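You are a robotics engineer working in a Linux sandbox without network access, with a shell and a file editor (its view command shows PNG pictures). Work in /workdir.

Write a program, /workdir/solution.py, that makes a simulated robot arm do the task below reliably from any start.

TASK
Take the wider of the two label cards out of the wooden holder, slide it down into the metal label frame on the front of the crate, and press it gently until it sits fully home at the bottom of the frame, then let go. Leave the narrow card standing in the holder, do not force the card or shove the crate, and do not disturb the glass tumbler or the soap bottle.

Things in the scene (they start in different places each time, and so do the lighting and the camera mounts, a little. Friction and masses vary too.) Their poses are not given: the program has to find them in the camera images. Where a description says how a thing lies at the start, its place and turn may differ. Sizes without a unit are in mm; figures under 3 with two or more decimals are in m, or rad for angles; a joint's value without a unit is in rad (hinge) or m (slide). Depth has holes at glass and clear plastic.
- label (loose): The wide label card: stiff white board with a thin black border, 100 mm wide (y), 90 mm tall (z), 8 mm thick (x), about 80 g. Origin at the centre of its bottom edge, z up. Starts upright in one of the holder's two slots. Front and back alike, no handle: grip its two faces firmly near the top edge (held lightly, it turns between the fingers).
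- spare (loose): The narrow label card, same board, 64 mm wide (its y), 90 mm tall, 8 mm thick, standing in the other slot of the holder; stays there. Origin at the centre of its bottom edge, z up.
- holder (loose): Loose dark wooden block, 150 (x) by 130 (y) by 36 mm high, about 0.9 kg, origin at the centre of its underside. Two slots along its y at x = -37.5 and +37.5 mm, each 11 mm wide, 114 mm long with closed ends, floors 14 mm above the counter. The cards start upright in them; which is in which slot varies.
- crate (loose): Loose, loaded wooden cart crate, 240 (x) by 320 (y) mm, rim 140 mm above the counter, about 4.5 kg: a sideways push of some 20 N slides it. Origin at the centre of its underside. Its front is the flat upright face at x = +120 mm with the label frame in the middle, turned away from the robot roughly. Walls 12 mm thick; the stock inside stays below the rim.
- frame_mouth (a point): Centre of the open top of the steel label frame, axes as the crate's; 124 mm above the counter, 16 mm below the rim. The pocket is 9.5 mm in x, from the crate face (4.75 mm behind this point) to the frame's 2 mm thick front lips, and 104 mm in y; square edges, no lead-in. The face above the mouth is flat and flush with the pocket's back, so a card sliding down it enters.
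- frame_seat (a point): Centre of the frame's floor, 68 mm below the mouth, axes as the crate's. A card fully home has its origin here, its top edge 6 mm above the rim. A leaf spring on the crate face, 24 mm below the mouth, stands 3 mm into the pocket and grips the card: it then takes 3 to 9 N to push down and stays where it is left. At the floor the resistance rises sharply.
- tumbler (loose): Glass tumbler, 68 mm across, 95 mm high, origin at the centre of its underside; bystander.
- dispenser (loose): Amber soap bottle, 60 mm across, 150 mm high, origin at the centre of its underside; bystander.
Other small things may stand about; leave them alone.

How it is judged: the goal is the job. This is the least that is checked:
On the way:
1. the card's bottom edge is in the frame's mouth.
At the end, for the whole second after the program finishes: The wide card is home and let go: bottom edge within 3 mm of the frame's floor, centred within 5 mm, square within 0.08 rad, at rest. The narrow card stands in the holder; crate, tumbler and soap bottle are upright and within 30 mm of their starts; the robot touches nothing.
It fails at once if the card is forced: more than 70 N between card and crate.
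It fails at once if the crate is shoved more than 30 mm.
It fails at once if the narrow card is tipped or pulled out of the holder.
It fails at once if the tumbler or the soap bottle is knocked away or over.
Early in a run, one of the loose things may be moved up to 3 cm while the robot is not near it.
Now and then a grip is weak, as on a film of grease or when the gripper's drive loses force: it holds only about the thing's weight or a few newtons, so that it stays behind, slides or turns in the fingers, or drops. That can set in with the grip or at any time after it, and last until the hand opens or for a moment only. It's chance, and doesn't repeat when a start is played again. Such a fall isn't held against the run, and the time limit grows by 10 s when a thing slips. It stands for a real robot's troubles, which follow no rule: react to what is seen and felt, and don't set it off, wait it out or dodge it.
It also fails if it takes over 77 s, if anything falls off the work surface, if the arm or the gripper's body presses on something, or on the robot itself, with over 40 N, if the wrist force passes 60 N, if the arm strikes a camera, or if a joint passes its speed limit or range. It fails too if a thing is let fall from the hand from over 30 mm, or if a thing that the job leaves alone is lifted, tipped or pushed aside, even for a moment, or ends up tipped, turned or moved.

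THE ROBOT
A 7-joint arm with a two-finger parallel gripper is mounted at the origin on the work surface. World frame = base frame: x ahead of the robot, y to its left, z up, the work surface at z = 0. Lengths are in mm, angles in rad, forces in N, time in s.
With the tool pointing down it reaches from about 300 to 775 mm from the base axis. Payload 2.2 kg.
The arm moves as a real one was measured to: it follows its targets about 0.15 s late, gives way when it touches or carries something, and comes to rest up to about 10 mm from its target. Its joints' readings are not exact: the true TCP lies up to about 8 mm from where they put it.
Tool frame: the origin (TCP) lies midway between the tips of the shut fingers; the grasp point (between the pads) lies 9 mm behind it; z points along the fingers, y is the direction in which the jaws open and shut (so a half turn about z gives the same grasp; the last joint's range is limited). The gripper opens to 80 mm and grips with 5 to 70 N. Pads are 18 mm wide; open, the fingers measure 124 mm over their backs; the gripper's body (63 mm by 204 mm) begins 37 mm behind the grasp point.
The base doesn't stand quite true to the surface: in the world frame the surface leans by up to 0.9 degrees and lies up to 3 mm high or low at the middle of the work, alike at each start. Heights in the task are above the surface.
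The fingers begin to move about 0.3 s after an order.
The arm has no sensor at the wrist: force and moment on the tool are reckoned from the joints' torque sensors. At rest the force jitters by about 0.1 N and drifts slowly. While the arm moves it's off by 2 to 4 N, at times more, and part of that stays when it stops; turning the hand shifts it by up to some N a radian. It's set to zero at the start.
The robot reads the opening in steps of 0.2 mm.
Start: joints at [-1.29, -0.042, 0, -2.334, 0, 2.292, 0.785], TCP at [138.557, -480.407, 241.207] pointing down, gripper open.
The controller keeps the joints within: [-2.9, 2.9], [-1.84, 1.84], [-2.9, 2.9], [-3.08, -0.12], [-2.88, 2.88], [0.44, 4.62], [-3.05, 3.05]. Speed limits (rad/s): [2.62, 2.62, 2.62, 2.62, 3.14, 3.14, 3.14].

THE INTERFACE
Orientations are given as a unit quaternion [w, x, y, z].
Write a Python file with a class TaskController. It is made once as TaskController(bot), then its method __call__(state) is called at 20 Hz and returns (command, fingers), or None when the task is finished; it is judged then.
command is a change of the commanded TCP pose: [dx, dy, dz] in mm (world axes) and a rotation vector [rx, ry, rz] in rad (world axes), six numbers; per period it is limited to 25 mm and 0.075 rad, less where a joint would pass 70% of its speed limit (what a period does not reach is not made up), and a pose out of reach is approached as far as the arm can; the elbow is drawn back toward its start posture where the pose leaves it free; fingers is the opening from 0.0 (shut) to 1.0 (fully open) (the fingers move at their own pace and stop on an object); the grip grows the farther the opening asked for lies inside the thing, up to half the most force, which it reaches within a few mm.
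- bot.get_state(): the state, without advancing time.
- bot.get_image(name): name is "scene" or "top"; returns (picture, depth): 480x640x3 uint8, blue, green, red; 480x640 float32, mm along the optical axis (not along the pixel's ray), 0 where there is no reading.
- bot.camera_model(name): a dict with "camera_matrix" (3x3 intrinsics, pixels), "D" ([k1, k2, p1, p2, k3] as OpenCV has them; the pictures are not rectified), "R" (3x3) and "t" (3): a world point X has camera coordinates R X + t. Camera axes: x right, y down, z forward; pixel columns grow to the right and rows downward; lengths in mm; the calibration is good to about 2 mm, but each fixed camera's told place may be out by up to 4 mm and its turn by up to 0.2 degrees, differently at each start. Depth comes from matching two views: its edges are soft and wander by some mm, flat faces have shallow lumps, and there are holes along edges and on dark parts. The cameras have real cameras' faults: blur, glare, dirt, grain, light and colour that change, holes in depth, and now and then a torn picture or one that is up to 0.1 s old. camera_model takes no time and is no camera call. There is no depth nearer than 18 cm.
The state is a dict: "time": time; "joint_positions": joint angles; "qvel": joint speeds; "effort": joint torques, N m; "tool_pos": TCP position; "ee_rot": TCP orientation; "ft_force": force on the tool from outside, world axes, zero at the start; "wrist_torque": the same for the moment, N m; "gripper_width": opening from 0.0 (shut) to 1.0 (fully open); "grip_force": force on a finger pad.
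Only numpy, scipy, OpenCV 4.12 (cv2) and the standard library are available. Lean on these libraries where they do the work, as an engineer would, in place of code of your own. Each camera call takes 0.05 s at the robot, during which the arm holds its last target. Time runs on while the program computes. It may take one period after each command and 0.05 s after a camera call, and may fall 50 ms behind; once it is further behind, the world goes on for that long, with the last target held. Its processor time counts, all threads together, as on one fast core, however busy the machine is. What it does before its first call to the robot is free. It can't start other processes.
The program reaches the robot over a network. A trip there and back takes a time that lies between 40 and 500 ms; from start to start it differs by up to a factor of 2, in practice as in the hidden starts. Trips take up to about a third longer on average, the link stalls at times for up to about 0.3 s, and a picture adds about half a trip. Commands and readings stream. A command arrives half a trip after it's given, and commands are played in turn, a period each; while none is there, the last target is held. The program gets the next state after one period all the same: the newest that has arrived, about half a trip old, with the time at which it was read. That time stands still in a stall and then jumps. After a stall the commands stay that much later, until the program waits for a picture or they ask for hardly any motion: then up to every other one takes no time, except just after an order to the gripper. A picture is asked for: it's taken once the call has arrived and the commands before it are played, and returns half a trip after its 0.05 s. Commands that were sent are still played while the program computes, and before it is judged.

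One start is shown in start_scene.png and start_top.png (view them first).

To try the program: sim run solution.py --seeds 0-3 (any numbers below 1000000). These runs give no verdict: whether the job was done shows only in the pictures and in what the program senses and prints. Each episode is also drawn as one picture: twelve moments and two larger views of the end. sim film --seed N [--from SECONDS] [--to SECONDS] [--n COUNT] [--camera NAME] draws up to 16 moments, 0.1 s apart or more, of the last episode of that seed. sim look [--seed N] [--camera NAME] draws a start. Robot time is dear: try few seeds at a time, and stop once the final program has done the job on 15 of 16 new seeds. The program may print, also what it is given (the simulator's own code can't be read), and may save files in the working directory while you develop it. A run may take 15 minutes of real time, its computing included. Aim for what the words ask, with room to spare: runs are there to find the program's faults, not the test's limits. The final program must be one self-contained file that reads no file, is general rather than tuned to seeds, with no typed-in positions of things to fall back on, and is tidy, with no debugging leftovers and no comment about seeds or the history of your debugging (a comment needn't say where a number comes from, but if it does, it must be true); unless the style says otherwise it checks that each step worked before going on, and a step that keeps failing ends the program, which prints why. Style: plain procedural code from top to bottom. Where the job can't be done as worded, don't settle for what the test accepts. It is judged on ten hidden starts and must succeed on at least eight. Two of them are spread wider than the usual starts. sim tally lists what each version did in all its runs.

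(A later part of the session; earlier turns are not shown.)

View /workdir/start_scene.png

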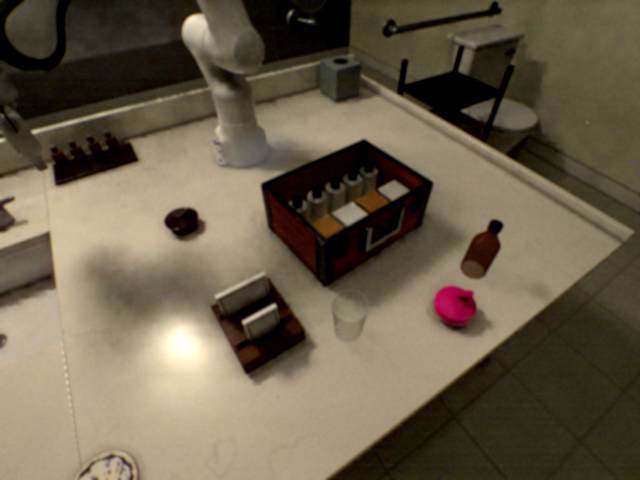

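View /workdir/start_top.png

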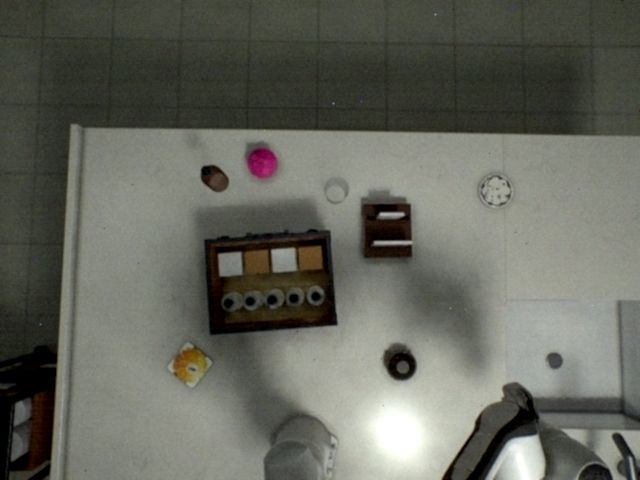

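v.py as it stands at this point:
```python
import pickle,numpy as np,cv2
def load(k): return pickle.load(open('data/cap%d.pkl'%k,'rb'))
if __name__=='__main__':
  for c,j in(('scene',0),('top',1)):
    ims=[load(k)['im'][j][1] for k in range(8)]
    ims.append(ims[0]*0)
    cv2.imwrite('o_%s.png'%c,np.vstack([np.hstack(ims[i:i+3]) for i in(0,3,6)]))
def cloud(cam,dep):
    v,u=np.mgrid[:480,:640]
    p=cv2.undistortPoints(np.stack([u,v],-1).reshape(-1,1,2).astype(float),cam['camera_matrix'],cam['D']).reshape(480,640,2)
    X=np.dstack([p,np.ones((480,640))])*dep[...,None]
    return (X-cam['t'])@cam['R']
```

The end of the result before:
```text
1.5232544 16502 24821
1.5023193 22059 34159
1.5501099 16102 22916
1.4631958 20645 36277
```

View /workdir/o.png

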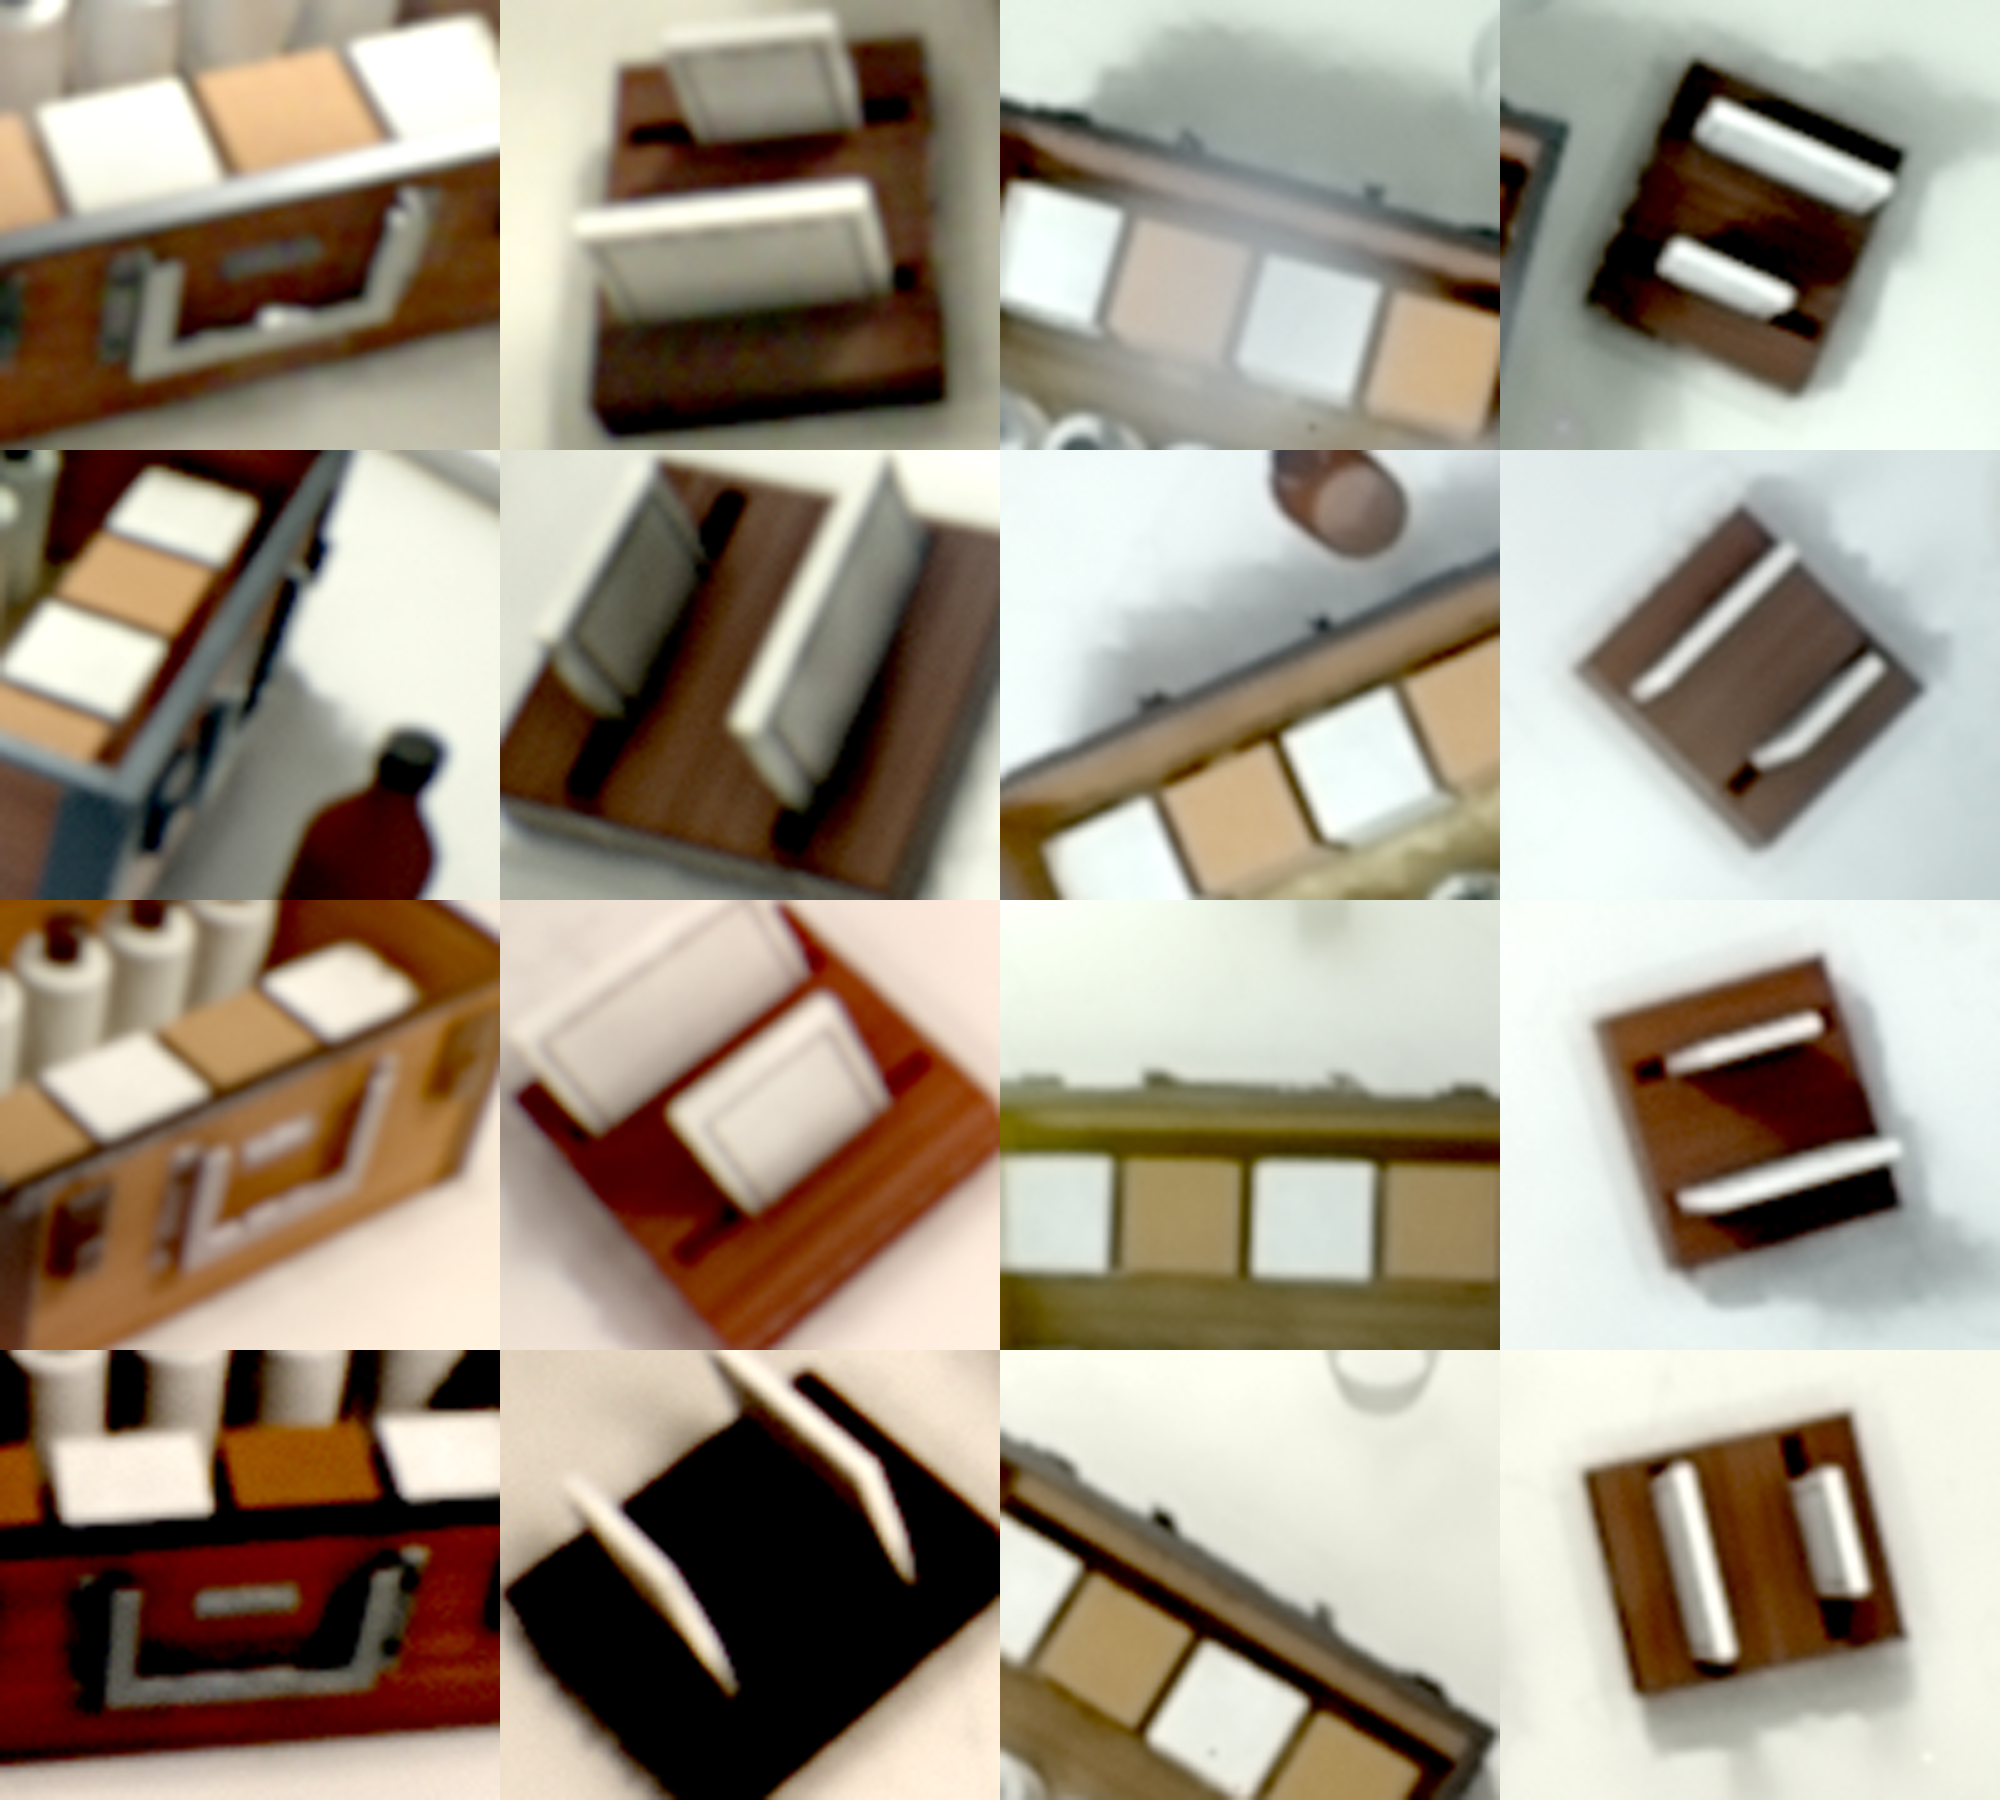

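```bash
cd /workdir; cat > per.py <<'E'
from itertools import product
from types import SimpleNamespace

import cv2
import numpy as np
from scipy.ndimage import map_coordinates
from scipy.optimize import least_squares
from scipy.spatial.transform import Rotation

CAMERAS = ("scene", "top")
WORK_LOW, WORK_HIGH = np.array([150.0, -600.0]), np.array([900.0, 600.0])
CELL = 4.0

def box(x, y, z):
    return np.array([x, y, z], float).T

CARD = box((-4, 4), (-50, 50), (0, 90))
CRATE = box((-120, 120), (-160, 160), (0, 140))
CRATE_WALLS = [box((108, 120), (-160, 160), (0, 140)), box((-120, -108), (-160, 160), (0, 140)),
               box((-120, 120), (148, 160), (0, 140)), box((-120, 120), (-160, -148), (0, 140))]
HOLDER = box((-75, 75), (-65, 65), (0, 36))

def pose(position=(0, 0, 0), turn=(0, 0, 0)):
    T = np.eye(4)
    T[:3, :3] = Rotation.from_rotvec(turn).as_matrix()
    T[:3, 3] = position
    return T

inv = np.linalg.inv
def apply(T, points):
    return points @ T[:3, :3].T + T[:3, 3]
def turn_of(T):
    return Rotation.from_matrix(T[:3, :3]).as_rotvec()

def make_camera(model):
    K, D = np.array(model["camera_matrix"]), np.array(model["D"])
    pixels = np.mgrid[:480, :640][::-1].reshape(2, -1).T.astype(float)
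    rays = cv2.undistortPoints(pixels[:, None], K, D).reshape(480, 640, 2)
    from_world = np.eye(4)
    from_world[:3, :3], from_world[:3, 3] = model["R"], model["t"]
    return SimpleNamespace(K=K, D=D, rays=np.dstack([rays, np.ones((480, 640))]), pose=inv(from_world))

def project(camera, points):
    local = apply(inv(camera.pose), points)
    xy = local[..., :2] / local[..., 2:]
    r2 = (xy ** 2).sum(-1, keepdims=True)
    k1, k2, _, _, k3 = camera.D
    return xy * (1 + r2 * (k1 + r2 * (k2 + r2 * k3))) * camera.K[[0, 1], [0, 1]] + camera.K[:2, 2]

def make_view(camera, shots):
    colour = np.median([s[0] for s in shots], axis=0).astype(np.float32)
    depths = np.array([s[1] for s in shots])
    depth = depths.sum(0) / np.maximum((depths > 0).sum(0), 1)
    return SimpleNamespace(camera=camera, colour=colour, depth=depth)

def cloud(view):
    seen = view.depth > 0
    points = apply(view.camera.pose, view.camera.rays[seen] * view.depth[seen, None])
    return points[((points[:, :2] > WORK_LOW) & (points[:, :2] < WORK_HIGH)).all(1)]

def find_counter(points):
    points = points[::7]
    A = np.c_[points[:, :2], np.ones(len(points))]
    plane = np.zeros(3)
    for band in (20, 8, 5):
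        near = abs(A @ plane - points[:, 2]) < band
        plane = np.linalg.lstsq(A[near], points[near, 2], rcond=None)[0]
    return pose((0, 0, plane[2]), (plane[1], -plane[0], 0))

def height_mask(points, low, high):
    chosen = points[(points[:, 2] > low) & (points[:, 2] < high)]
    bins = [np.arange(a, b + 1, CELL) for a, b in zip(WORK_LOW, WORK_HIGH)]
    return (np.histogram2d(chosen[:, 0], chosen[:, 1], bins)[0] > 0).astype(np.float32)

def match_plan(masks, pattern, radius, yaws):
    n = int(radius / CELL)
    gx, gy = np.mgrid[-n:n + 1, -n:n + 1] * CELL
    best = (-np.inf, None)
    for yaw in yaws:
        x, y = gx * np.cos(yaw) + gy * np.sin(yaw), gy * np.cos(yaw) - gx * np.sin(yaw)
        kernels = [k.astype(np.float32) for k in pattern(abs(x), abs(y))]
        score = sum(cv2.filter2D(m, -1, k / k[k > 0].sum(), borderType=cv2.BORDER_CONSTANT)
                    for m, k in zip(masks, kernels)) / len(masks)
        if score.max() > best[0]:
            cell = np.array(np.unravel_index(score.argmax(), score.shape))
            best = (score.max(), pose((*(WORK_LOW + (cell + 0.5) * CELL), 0), (0, 0, yaw)))
    return best

def crate_pattern(x, y):
    out = np.maximum(x - 120, y - 160)
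    return [(abs(out + 6) < 7) - 0.5 * (abs(out - 10) < 5)]

def holder_pattern(x, y):
    out = np.maximum(x - 75, y - 65)
    slot = (abs(x - 37.5) < 7) & (y < 50)
    return [((out < 0) & ~slot) - 1.0 * (abs(out - 10) < 7), slot - 0.5 * ((out < 10) & ~slot)]

def box_distance(points, solid):
    excess = abs(points - solid.mean(0)) - (solid[1] - solid[0]) / 2
    return np.linalg.norm(np.maximum(excess, 0), axis=-1) + np.minimum(excess.max(-1), 0)

def outline(solid, eye, spacing):
    """Points along a box's silhouette as seen from eye, with the direction of the edge at each."""
    facing = np.array([eye < solid[0], eye > solid[1]])
    points, directions = [], []
    for axis, i, j in product(range(3), (0, 1), (0, 1)):
        a, b = (axis + 1) % 3, (axis + 2) % 3
        if facing[i, a] != facing[j, b]:
            along = np.arange(solid[0, axis] + spacing, solid[1, axis] - spacing / 2, spacing)
            edge = np.zeros((len(along), 3))
            edge[:, axis], edge[:, a], edge[:, b] = along, solid[i, a], solid[j, b]
            points.append(edge)
            directions.append(np.tile(np.eye(3)[axis], (len(along), 1)))
    return np.vstack(points), np.vstack(directions)

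def sample(image, pixels):
    pixels = pixels.astype(np.float32)
    return cv2.remap(image, pixels[..., 0], pixels[..., 1], cv2.INTER_CUBIC, borderMode=cv2.BORDER_REPLICATE)

def dark_edges(view, T, solid, reach):
    camera = view.camera
    points, directions = outline(solid, apply(inv(T), camera.pose[:3, 3]), 6)
    pixels = project(camera, apply(T, points))
    normals = (project(camera, apply(T, points + directions)) - pixels)[:, ::-1] * (1, -1)
    normals /= np.linalg.norm(normals, axis=1, keepdims=True)
    normals *= np.sign(((pixels - pixels.mean(0)) * normals).sum(1, keepdims=True))
    steps = np.arange(-reach, reach + 0.01, 0.125)
    line = pixels[:, None] + steps[:, None] * normals[:, None]
    grey = view.colour[..., :2].mean(2)
    rise = sample(grey, line + normals[:, None]) - sample(grey, line - normals[:, None])
    peak = rise.argmax(1)
    good = (peak > 0) & (peak < len(steps) - 1) & (rise.max(1) > 0.3 * np.median(rise.max(1)))
    return points[good], line[np.arange(len(line)), peak][good], normals[good]

def fit_outline(view, T, solid):
    for reach in (5, 2.5):
        points, pixels, normals = dark_edges(view, T, solid, reach)
        def moved(p):
            return T @ pose((p[0], p[1], 0), (0, 0, p[2] / 100))
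        def misses(p):
            return ((project(view.camera, apply(moved(p), points)) - pixels) * normals).sum(1) + p[3]
        fit = least_squares(misses, np.zeros(4), loss="cauchy", f_scale=0.4)
        T = moved(fit.x)
    return T, fit.x[3], np.median(abs(fit.fun))

def fit_depth(points, T, solids):
    local = apply(inv(T), points)
    d = np.min([box_distance(local, s) for s in solids], 0)
    local = local[(d < 6) & (local[:, 2] > 15)]
    def moved(p): return pose(p[:3], (0, 0, p[3] / 100))
    fit = least_squares(lambda p: np.min([box_distance(apply(inv(moved(p)), local), s) for s in solids], 0), np.zeros(4), loss="cauchy", f_scale=1.5)
    return T @ moved(fit.x)
E
cat > t1.py <<'E'
from per import *
from v import load
import time
np.set_printoptions(precision=2,suppress=True,linewidth=150)
def s(T): return np.r_[T[:3,3],turn_of(T)[2]*100]
rows=[]
for k in range(8):
    d=load(k); t=time.process_time()
    views=[make_view(make_camera(d['cam'][c]),[i[1:] for i in d['im'] if i[0]==c]) for c in CAMERAS]
    cl=[cloud(v) for v in views]; co=[find_counter(c) for c in cl]
    flat=np.vstack([apply(inv(a),b) for a,b in zip(co,cl)])
    sc,C=match_plan([height_mask(flat,128,150)],crate_pattern,225,np.arange(-1.2,1.2,.03))
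    sh,H=match_plan([height_mask(flat,26,46),height_mask(flat,65,112)],holder_pattern,125,np.arange(0,np.pi,.06))
    print(k,'t',time.process_time()-t,sc,sh,s(C),s(H),[turn_of(c)[:2]*1000 for c in co])
    r=[]
    for v,c,p in zip(views,co,cl):
        T,sw,e=fit_outline(v,c@C,CRATE);Td=fit_depth(p,T,CRATE_WALLS)
        Th,sw2,e2=fit_outline(v,c@H,HOLDER)
        l=apply(inv(Th),p);l=l[(l[:,2]>60)&(l[:,2]<112)&(abs(l[:,1])<60)]
        print('   ',s(T),'%.2f %.2f'%(sw,e),'dep',s(inv(T)@Td),'H',s(Th),'%.2f %.2f'%(sw2,e2),[np.percentile(l[abs(l[:,0]-x)<12,1],[2,98]) for x in(-37.5,37.5)])
        if not r:
            z,y=np.mgrid[160:0:-.33,-100:100:.33]
            im=sample(v.colour,project(v.camera,apply(T,np.dstack([y*0+131.5,y,z]))))
            im=((im/np.percentile(im,90)).clip(0,1)**.6*255).astype('u1')
            for yy in(-54,54,0): im[:,int((yy+100)/.33)]=(0,255,0)
            for zz in(124,56): im[int((160-zz)/.33)]=(0,255,0)
            r=[im];rows.append(im)
rows.append(rows[0]*0)
cv2.imwrite('o.png',np.vstack([np.hstack(rows[i:i+3]) for i in(0,3,6)]))
E
python3 t1.py
```

View /workdir/o.png

```text
0 t 1.8339544409999997 0.9129274 0.68154323 [556.  58.   0. -27.] [ 588. -234.    0.  270.] [array([ 5.33, 15.44]), array([ 4.02, 11.83])]
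    [553.72  56.5    3.94 -28.29] -0.22 0.18 dep [-0.61  0.01 -0.23 -0.09] H [ 583.43 -235.26    1.93  271.58] -0.23 0.21 [array([-45.09,  51.93]), array([-33.64,  27.55])]
    [559.14  59.26  -0.51 -28.31] -0.05 0.13 dep [-0.29  0.9  -2.1   0.1 ] H [ 589.16 -233.07   -2.04  271.69] -0.05 0.16 [array([-43.42,  54.65]), array([-33.17,  29.93])]
1 t 1.9790277170000001 0.8978723 0.8151735 [472. 242.   0.  42.] [ 604. -326.    0.   72.] [array([ 5.01, 11.24]), array([ 6.53, 12.92])]
    [471.67 239.07  -0.93  41.  ] -0.60 0.28 dep [ 0.02  2.23 -0.25  0.25] H [ 609.59 -328.67   -5.32   75.27] 0.20 0.33 [array([-32.58,  29.73]), array([-44.34,  51.02])]
    [468.1  249.15  -2.36  41.41] -0.27 0.16 dep [-0.78 -0.02 -1.44 -0.31] H [ 604.53 -322.81   -7.86   75.38] -0.01 0.14 [array([-42.29,  26.45]), array([-53.25,  49.94])]
2 t 1.9336636509999998 0.8977754 0.81278396 [508. 130.   0. -24.] [ 456. -206.    0.   84.] [array([ 6.78, 11.66]), array([2.62, 9.78])]
    [506.55 129.34   1.4  -24.71] -0.52 0.16 dep [-1.72  1.91 -1.05 -0.13] H [ 456.64 -204.51   -0.28   85.04] -0.09 0.30 [array([-29.58,  34.49]), array([-47.08,  46.54])]
    [510.43 130.79  -1.19 -25.01] 0.16 0.14 dep [-0.61  2.18 -1.84  0.42] H [ 459.24 -208.94   -1.58   86.31] -0.06 0.22 [array([-31.54,  32.43]), array([-46.72,  49.7 ])]
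3 t 1.8506953409999998 0.83582085 0.8210232 [444. 190.   0.   0.] [ 520. -362.    0.   30.] [array([ 1.65, 10.91]), array([ 0.78, 11.87])]
    [445.14 191.18  -0.67  -0.08] -0.40 0.15 dep [-0.67  1.37 -0.63  0.32] H [ 519.76 -362.55   -2.39   30.3 ] -0.31 0.16 [array([-48.32,  46.23]), array([-26.85,  34.34])]
    [446.27 189.45   3.03  -0.37] -0.17 0.18 dep [ 0.01  0.04 -2.01  0.51] H [ 520.06 -364.61    1.73   30.52] -0.07 0.09 [array([-54.35,  48.12]), array([-36.33,  29.37])]
4 t 1.852110552000001 0.9053191 0.75746113 [580. 142.   0. -42.] [ 456. -334.    0.   60.] [array([ 4.01, 13.59]), array([ 2.52, 13.4 ])]
    [579.48 139.5    2.41 -40.51] -0.40 0.19 dep [-1.19  1.24 -0.44 -0.13] H [ 459.49 -335.14    2.14   55.97] 0.16 0.24 [array([-46.7 ,  48.93]), array([-26.02,  36.38])]
    [578.95 140.36  -3.04 -41.14] -0.23 0.14 dep [-0.59 -0.58 -2.4  -0.33] H [ 456.75 -333.75   -2.6    56.71] -0.21 0.18 [array([-50.67,  48.07]), array([-33.99,  32.79])]
5 t 1.8715252840000005 0.8625266 0.75046444 [424. 230.   0.  -9.] [ 468. -354.    0.   90.] [array([ 1.69, 13.49]), array([ 3.15, 12.04])]
    [421.96 228.83   0.25  -7.9 ] -0.32 0.15 dep [-0.69  1.51 -0.31  0.34] H [ 467.46 -354.74   -1.35   89.52] -0.03 0.19 [array([-52.05,  43.91]), array([-35.27,  30.11])]
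    [423.35 230.57   1.47  -8.35] 0.04 0.24 dep [-0.68  0.8  -1.93 -0.  ] H [ 465.04 -352.     -0.86   89.12] -0.17 0.18 [array([-52.83,  45.12]), array([-37.22,  26.42])]
6 t 1.867336881 0.9007431 0.74143285 [424. 194.   0.   9.] [ 556. -290.    0.  192.] [array([ 2.55, 10.63]), array([-0.85, 11.97])]
    [423.76 194.28  -0.14  10.71] -0.24 0.13 dep [-0.84  1.11 -0.12  0.05] H [ 554.93 -288.39   -2.77  188.64] -0.35 0.29 [array([-53.89,  43.9 ]), array([-28.33,  36.94])]
    [422.02 191.36   0.32  10.81] -0.15 0.12 dep [-0.28  0.62 -1.76 -0.19] H [ 553.6  -291.93   -0.85  189.05] -0.27 0.15 [array([-54.85,  41.18]), array([-29.96,  33.74])]
7 t 1.8773602559999993 0.87500006 0.7603048 [528.  82.   0. -51.] [ 496. -286.    0.  180.] [array([ 3.25, 14.11]), array([2.  , 9.83])]
    [528.39  84.93   0.68 -52.1 ] 0.09 0.09 dep [ 0.05  0.49 -0.44 -0.11] H [ 495.44 -284.88   -0.06  181.32] 0.70 0.08 [array([-31.18,  36.43]), array([-50.  ,  48.74])]
    [527.46  82.25  -0.66 -51.96] -0.07 0.15 dep [-0.03  1.06 -2.16  0.42] H [ 494.99 -286.25   -1.08  181.56] -0.18 0.07 [array([-32.23,  31.08]), array([-50.38,  47.14])]
```

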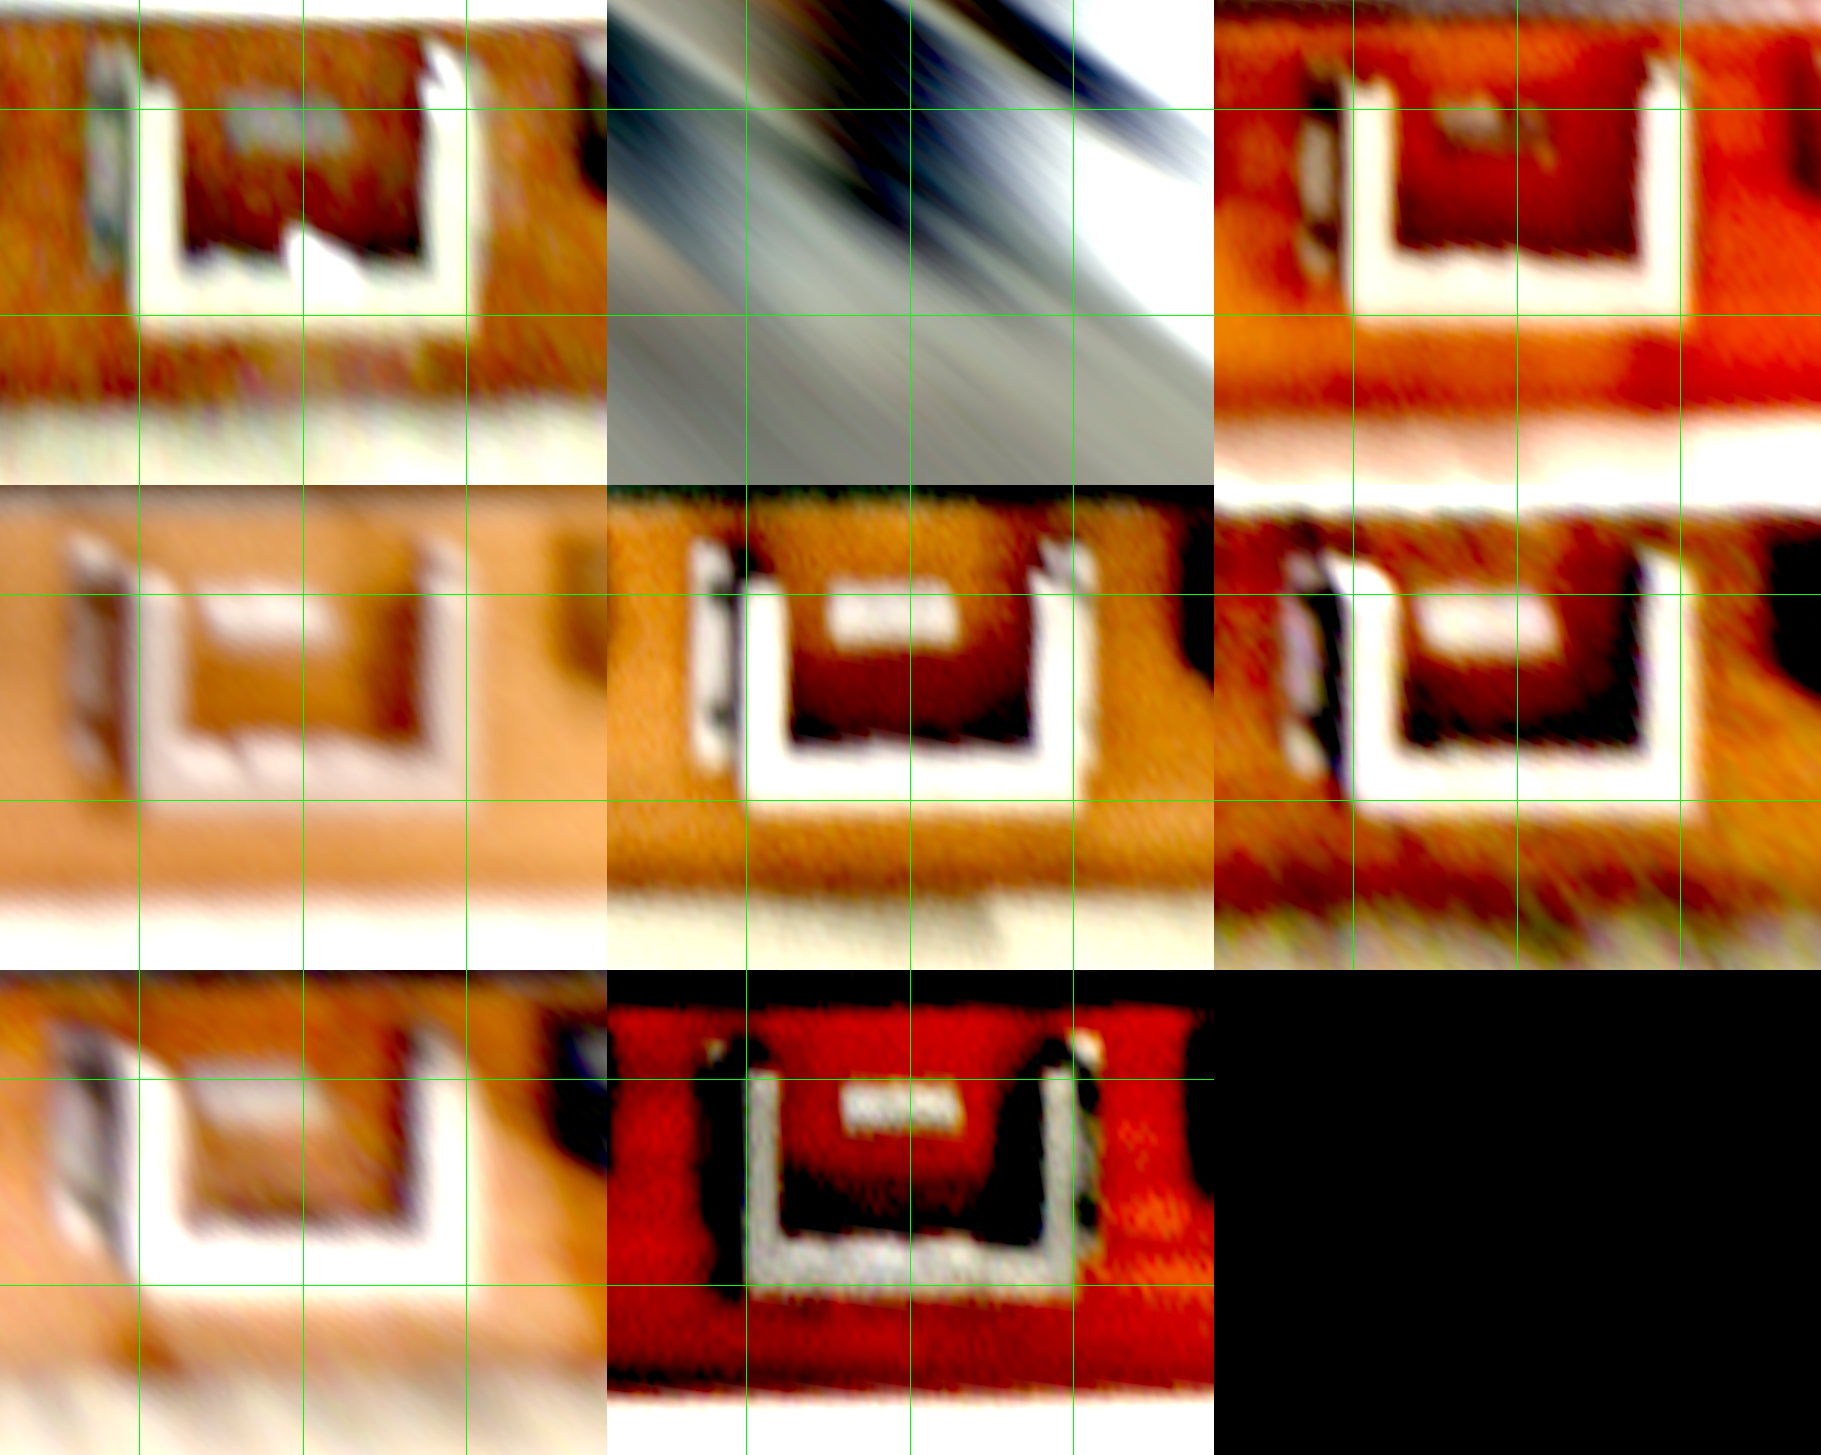

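```bash
cd /workdir; cat > exp_tail.py <<'E'
import pickle
cv2.setNumThreads(1)
DOWN=np.eye(4);DOWN[:3,:3]=[[0,1,0],[1,0,0],[0,0,-1]]
def tool(st):
    T=np.eye(4);T[:3,:3]=Rotation.from_quat(st['ee_rot'],scalar_first=True).as_matrix();T[:3,3]=st['tool_pos'];return T
def diff(A,B): return np.r_[A[:3,3]-B[:3,3],turn_of(A@inv(B))]
def plus(T,d):
    U=T.copy();U[:3,3]+=d[:3];U[:3,:3]=Rotation.from_rotvec(d[3:]).as_matrix()@T[:3,:3];return U
def step(a,d):
    a.cmd=plus(a.cmd,d); a.st=yield (d,a.f); a.log.append((a.tag,a.st,a.cmd,a.f))
def wait(a,n):
    for i in range(n): yield from step(a,np.zeros(6))
def glide(a,d,n):
    u=np.linspace(0,1,n+1)
    for s in np.diff(u*u*(3-2*u)): yield from step(a,d*s)
def move(a,G,v=200,fix=2):
    d=diff(G,tool(a.st)); yield from glide(a,d,int(20*max(np.linalg.norm(d[:3])/v,np.linalg.norm(d[3:])/.9,.4))); yield from wait(a,8)
    for i in range(fix):
        d=diff(G,tool(a.st));print(a.tag,(d*[1,1,1,1e3,1e3,1e3]).round(1));yield from glide(a,d,4);yield from wait(a,8)
    print(a.tag,(diff(G,tool(a.st))*[1,1,1,1e3,1e3,1e3]).round(1),a.st['ft_force'].round(1))
def snap(a,n=2):
    sh={c:[a.bot.get_image(c) for i in range(n)] for c in CAMERAS}
    a.ims.append((a.tag,a.st,sh)); return [make_view(a.cam[c],sh[c]) for c in CAMERAS]
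def touch(a,dirn,v,F,mx):
    f0=a.st['ft_force']
    for i in range(int(mx/v*20)):
        yield from step(a,np.r_[dirn*v/20,0,0,0])
        if -(a.st['ft_force']-f0)@dirn>F: break
    yield from wait(a,10)
def job(a):
    views=snap(a)
    cl=[cloud(v) for v in views]; co=[find_counter(c) for c in cl]
    flat=np.vstack([apply(inv(a_),b) for a_,b in zip(co,cl)])
    sc,C=match_plan([height_mask(flat,128,150)],crate_pattern,225,np.arange(-1.2,1.2,.03))
    sh,H=match_plan([height_mask(flat,26,46),height_mask(flat,65,112)],holder_pattern,125,np.arange(0,np.pi,.06))
    Cs=[fit_outline(v,c@C,CRATE)[0] for v,c in zip(views,co)];Hs=[fit_outline(v,c@H,HOLDER)[0] for v,c in zip(views,co)]
    a.ex=dict(Cs=Cs,Hs=Hs)
    C=plus(Cs[0],diff(Cs[1],Cs[0])/2);H=plus(Hs[0],diff(Hs[1],Hs[0])/2)
    if turn_of(H)[2]>1.2 or turn_of(H)[2]<-1.94: H=H@pose(turn=(0,0,np.pi))
    l=apply(inv(H),np.vstack(cl));l=l[(l[:,2]>60)&(l[:,2]<112)&(abs(l[:,1])<60)]
    x=max((-37.5,37.5),key=lambda x:l[abs(l[:,0]-x)<12,1].std())
    a.f=.5;a.tag='go'
    yield from move(a,plus(tool(a.st),diff(H@pose((x,0,240))@DOWN,tool(a.st))),fix=0)
    a.tag='hover';yield from move(a,H@pose((x,0,125))@DOWN);snap(a)
    a.tag='down';yield from move(a,H@pose((x,0,82))@DOWN,60);snap(a)
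    a.tag='close'
    for f in np.linspace(.5,0,30): a.f=f; yield from wait(a,1)
    yield from wait(a,14);snap(a)
    a.tag='lift';yield from move(a,H@pose((x,0,125))@DOWN,40,0)
    a.tag='up';yield from move(a,H@pose((x,0,250))@DOWN,fix=0);snap(a)
    a.tag='carry';yield from move(a,C@pose((114,0,250))@DOWN,fix=0);snap(a)
    a.tag='above';yield from move(a,C@pose((114,0,228))@DOWN);snap(a)
    a.tag='rim';yield from touch(a,-C[:3,2],10,7,40);snap(a)
    z=(inv(C)@tool(a.st))[2,3];print('rim',z)
    a.tag='off';yield from move(a,C@pose((114,0,z+8))@DOWN,fix=0)
    yield from move(a,C@pose((142,0,z+8))@DOWN,fix=0)
    a.tag='front';yield from move(a,C@pose((142,0,z-8))@DOWN);snap(a)
    a.tag='face';yield from touch(a,-C[:3,0],10,6,35);snap(a)
    a.tag='slide';yield from touch(a,-C[:3,2],10,10,65);snap(a)
class TaskController:
    def __init__(s,bot):
        s.a=SimpleNamespace(bot=bot,log=[],ims=[],f=1.,tag='start',cam={c:make_camera(bot.camera_model(c)) for c in CAMERAS});s.g=None
    def __call__(s,st):
        a=s.a
        try:
            if s.g is None:
                a.st=st;a.cmd=tool(st);s.g=job(a);return next(s.g)
            return s.g.send(st)
        except StopIteration:
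            import os
            pickle.dump(dict(log=a.log,ims=a.ims,ex=a.ex,cam={c:a.bot.camera_model(c) for c in CAMERAS}),open('data/exp%d.pkl'%len([f for f in os.listdir('data') if f[:3]=='exp']),'wb'))
E
cat per.py exp_tail.py > exp.py; time sim run exp.py --seeds 3; ls pics
```

```text
seed 3: stopped at 55.85 s: the program stopped with an error, or used up its computing time (55.85 s, 0.78 s of it while the program computed)
  peaks (forces smoothed over 0.04 s; joint_speed as a share of its limit): {'wrist_N': 14.76, 'joint_speed': 0.7}
  printed:
    Traceback (most recent call last):
      File "/workdir/exp.py", line 220, in __call__
        return s.g.send(st)
               ~~~~~~~~^^^^
    StopIteration
    
    During handling of the above exception, another exception occurred:
    
    Traceback (most recent call last):
      File "/workdir/exp.py", line 223, in __call__
        pickle.dump(dict(log=a.log,ims=a.ims,ex=a.ex,cam={c:a.bot.camera_model(c) for c in CAMERAS}),open('data/exp%d.pkl'%len([f for f in os.listdir('data') if f[:3]=='exp']),'wb'))
        ~~~~~~~~~~~^^^^^^^^^^^^^^^^^^^^^^^^^^^^^^^^^^^^^^^^^^^^^^^^^^^^^^^^^^^^^^^^^^^^^^^^^^^^^^^^^^^^^^^^^^^^^^^^^^^^^^^^^^^^^^^^^^^^^^^^^^^^^^^^^^^^^^^^^^^^^^^^^^^^^^^^^^^^^^^^^^^
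    OSError: [Errno 27] File too large
    go [  67.3   11.6   15.5  -67.7   94.8 -599.1] [-0.4 -2.7 -4. ]
    hover [  18.8  -69.4  -14.7  -90.3  -59.  -780.8]
    hover [   4.4  -75.8   -5.3 -100.7  -55.  -815. ]
    hover [   1.4  -69.4   14.7  -94.8  -88.5 -836.2] [-1.4 -2.8 -2.2]
    down [  90.3  -16.9   -3.6  -31.6   49.  -562.6]
    down [  96.5  -17.9    1.3  -30.6   60.2 -543.7]
    down [  -68.3  -191.9    -5.7   -47.1    10.7 -1069.8] [-0.1  0.1 -0.8]
    lift [ 189.9   62.6   22.3   27.2  115.5 -284.7] [-1.3 -2.3 -1.7]
    up [  71.6    3.6   28.6  120.1  178.6 -552.3] [-1.7 -2.4 -1.8]
    carry [ 366.2  300.3  -86.2 -194.6  179.9 -533.8] [-2.6 -2.2 -1.7]
    above [ 353.4  233.9 -232.9 -161.6  -41.5 -204. ]
    above [ 368.1  232.7 -256.1  -50.8  -22.7  -58. ]
    above [ 367.3  234.4 -256.8  -51.7  -32.1  -34.9] [-1.8 -1.8 -1.8]
    rim 479.7298856591513
    off [ 349.5  189.8  -19.   -10.9 -190.3 -101.7] [-2.5 -3.1 -1.2]
    off [ 365.9  191.   -24.8    7.8 -232.7 -113.5] [-2.  -1.8 -0.2]
    front [ 363.5  193.3  -40.3   11.2 -227.6 -129.3]
    front [ 386.5  218.7  -23.1  -43.3 -110.8  -52.2]
    front [388.6 226.9 -18.8 -43.7 -75.  -58.5] [-2.1 -2.  -0.1]
seed 3 drawn, picture: /workdir/pics/film_9_3.png
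1 run
film_9_3.png

real	1m22.734s
user	0m0.022s
sys	0m0.022s
```

View /workdir/pics/film_9_3.png

```bash
cd /workdir; ls -la data
```

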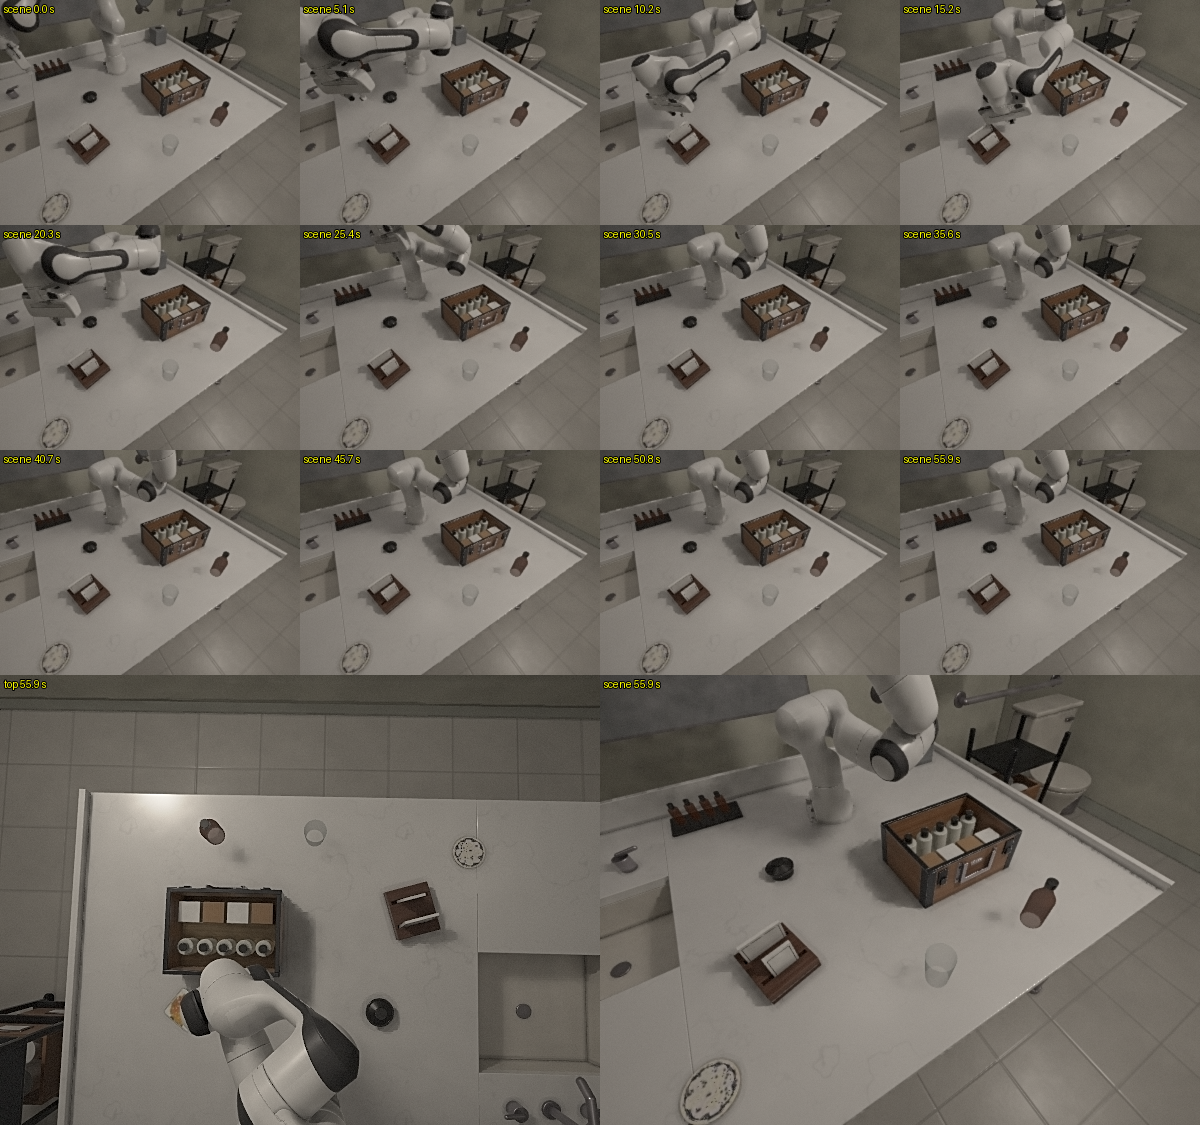

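```text
total 166376
drwxr-xr-x 2 agent agent     4096 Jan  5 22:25 .
drwxr-xr-x 4 agent agent     4096 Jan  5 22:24 ..
-rw-r--r-- 1 agent agent 12904555 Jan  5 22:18 cap0.pkl
-rw-r--r-- 1 agent agent 12904555 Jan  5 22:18 cap1.pkl
-rw-r--r-- 1 agent agent 12904555 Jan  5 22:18 cap2.pkl
-rw-r--r-- 1 agent agent 12904555 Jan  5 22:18 cap3.pkl
-rw-r--r-- 1 agent agent 12904555 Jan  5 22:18 cap4.pkl
-rw-r--r-- 1 agent agent 12904555 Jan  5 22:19 cap5.pkl
-rw-r--r-- 1 agent agent 12904555 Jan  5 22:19 cap6.pkl
-rw-r--r-- 1 agent agent 12904555 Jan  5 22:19 cap7.pkl
-rw-r--r-- 1 agent agent 67108864 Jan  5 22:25 exp0.pkl
```

```bash
cd /workdir; rm data/exp0.pkl; python3 - <<'E'
s=open('exp_tail.py').read()
s=s.replace("    if turn_of(H)[2]>1.2 or turn_of(H)[2]<-1.94: H=H@pose(turn=(0,0,np.pi))\n","    H=min((H,H@HALF),key=lambda T:wrist(a,T@DOWN))\n")
s=s.replace("def job(a):","""HALF=pose(turn=(0,0,np.pi))
def wrist(a,G):
    T=tool(a.st);return abs(a.st['joint_positions'][6]+np.arctan2(G[1,3],G[0,3])-np.arctan2(T[1,3],T[0,3])-diff(G,T)[5])
def job(a):
    global DOWN""")
s=s.replace("    a.tag='carry'","    DOWN=min((DOWN,HALF@DOWN),key=lambda D:wrist(a,C@D))\n    a.tag='carry'")
s=s.replace("a.ims.append((a.tag,a.st,sh))","a.ims.append((a.tag,a.st,{c:[(np.mean([i[0] for i in sh[c]],0).round().astype('u1'),make_view(None,sh[c]).depth.astype('f4'))] for c in sh}))")
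open('exp_tail.py','w').write(s)
E
cat per.py exp_tail.py > exp.py; time sim run exp.py --seeds 3; ls pics
```

```text
seed 3: ran (39.18 s, 1.37 s of it while the program computed)
  peaks (forces smoothed over 0.04 s; joint_speed as a share of its limit): {'wrist_N': 10.69, 'joint_speed': 0.26}
  printed:
    go [ 0.5 -1.6  1.  -1.5 22.3 -7.8] [-0.3 -0.9 -1.2]
    hover [ -0.6  -0.5   3.5 -20.9 -21.6  -1.4]
    hover [ -1.6   2.7  -0.4   0.2 -15.2  -2.5]
    hover [ 0.9  1.3  0.5 11.9 -8.6 -3.5] [ 0.8 -0.6 -1.6]
    down [ 4.9 -4.1 -3.9  3.6  3.1 13.6]
    down [ 1.1 -0.8 -2.6  6.2  6.4  9.8]
    down [-0.9  0.6  0.6  4.5  6.5  0.1] [-0.6 -0.6 -2. ]
    lift [-5.9  4.4  6.8 10.5 11.  -0.5] [-0.4 -0.5 -2.8]
    up [ 2.4 -1.  -5.5  4.7 -5.1  3.6] [ 0.2 -1.5 -2.3]
    carry [ 1.3 -1.   1.6  3.9  3.3 10.1] [-2.2 -1.7 -2.4]
    above [  1.9   2.3   0.7  23.5 -24.9  -6.8]
    above [-3.8 -0.2 -0.5  9.9 -2.2 -4.3]
    above [-2.5 -1.1  3.1 -0.3 -3.4 -0.4] [-2.5 -3.1 -1.2]
    rim 208.27927991878764
    off [ 1.7  0.7  7.4 -3.   6.7  1.2] [-3.2 -2.   1.4]
    off [-3.8 -0.2  4.9 -8.1 26.2  0.5] [-2.3 -3.3 -2.7]
    front [ 0.1 -0.2 -0.3 -0.5 -1.1 -1.2]
    front [-0.1 -0.3 -0.6 -0.7 -1.  -1. ]
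    front [-0.1 -0.  -0.6 -0.4 -0.9 -0.7] [-1.3 -1.4 -1.8]
seed 3 drawn, picture: /workdir/pics/film_10_3.png
1 run
film_10_3.png
film_9_3.png

real	1m0.295s
user	0m0.028s
sys	0m0.003s
```

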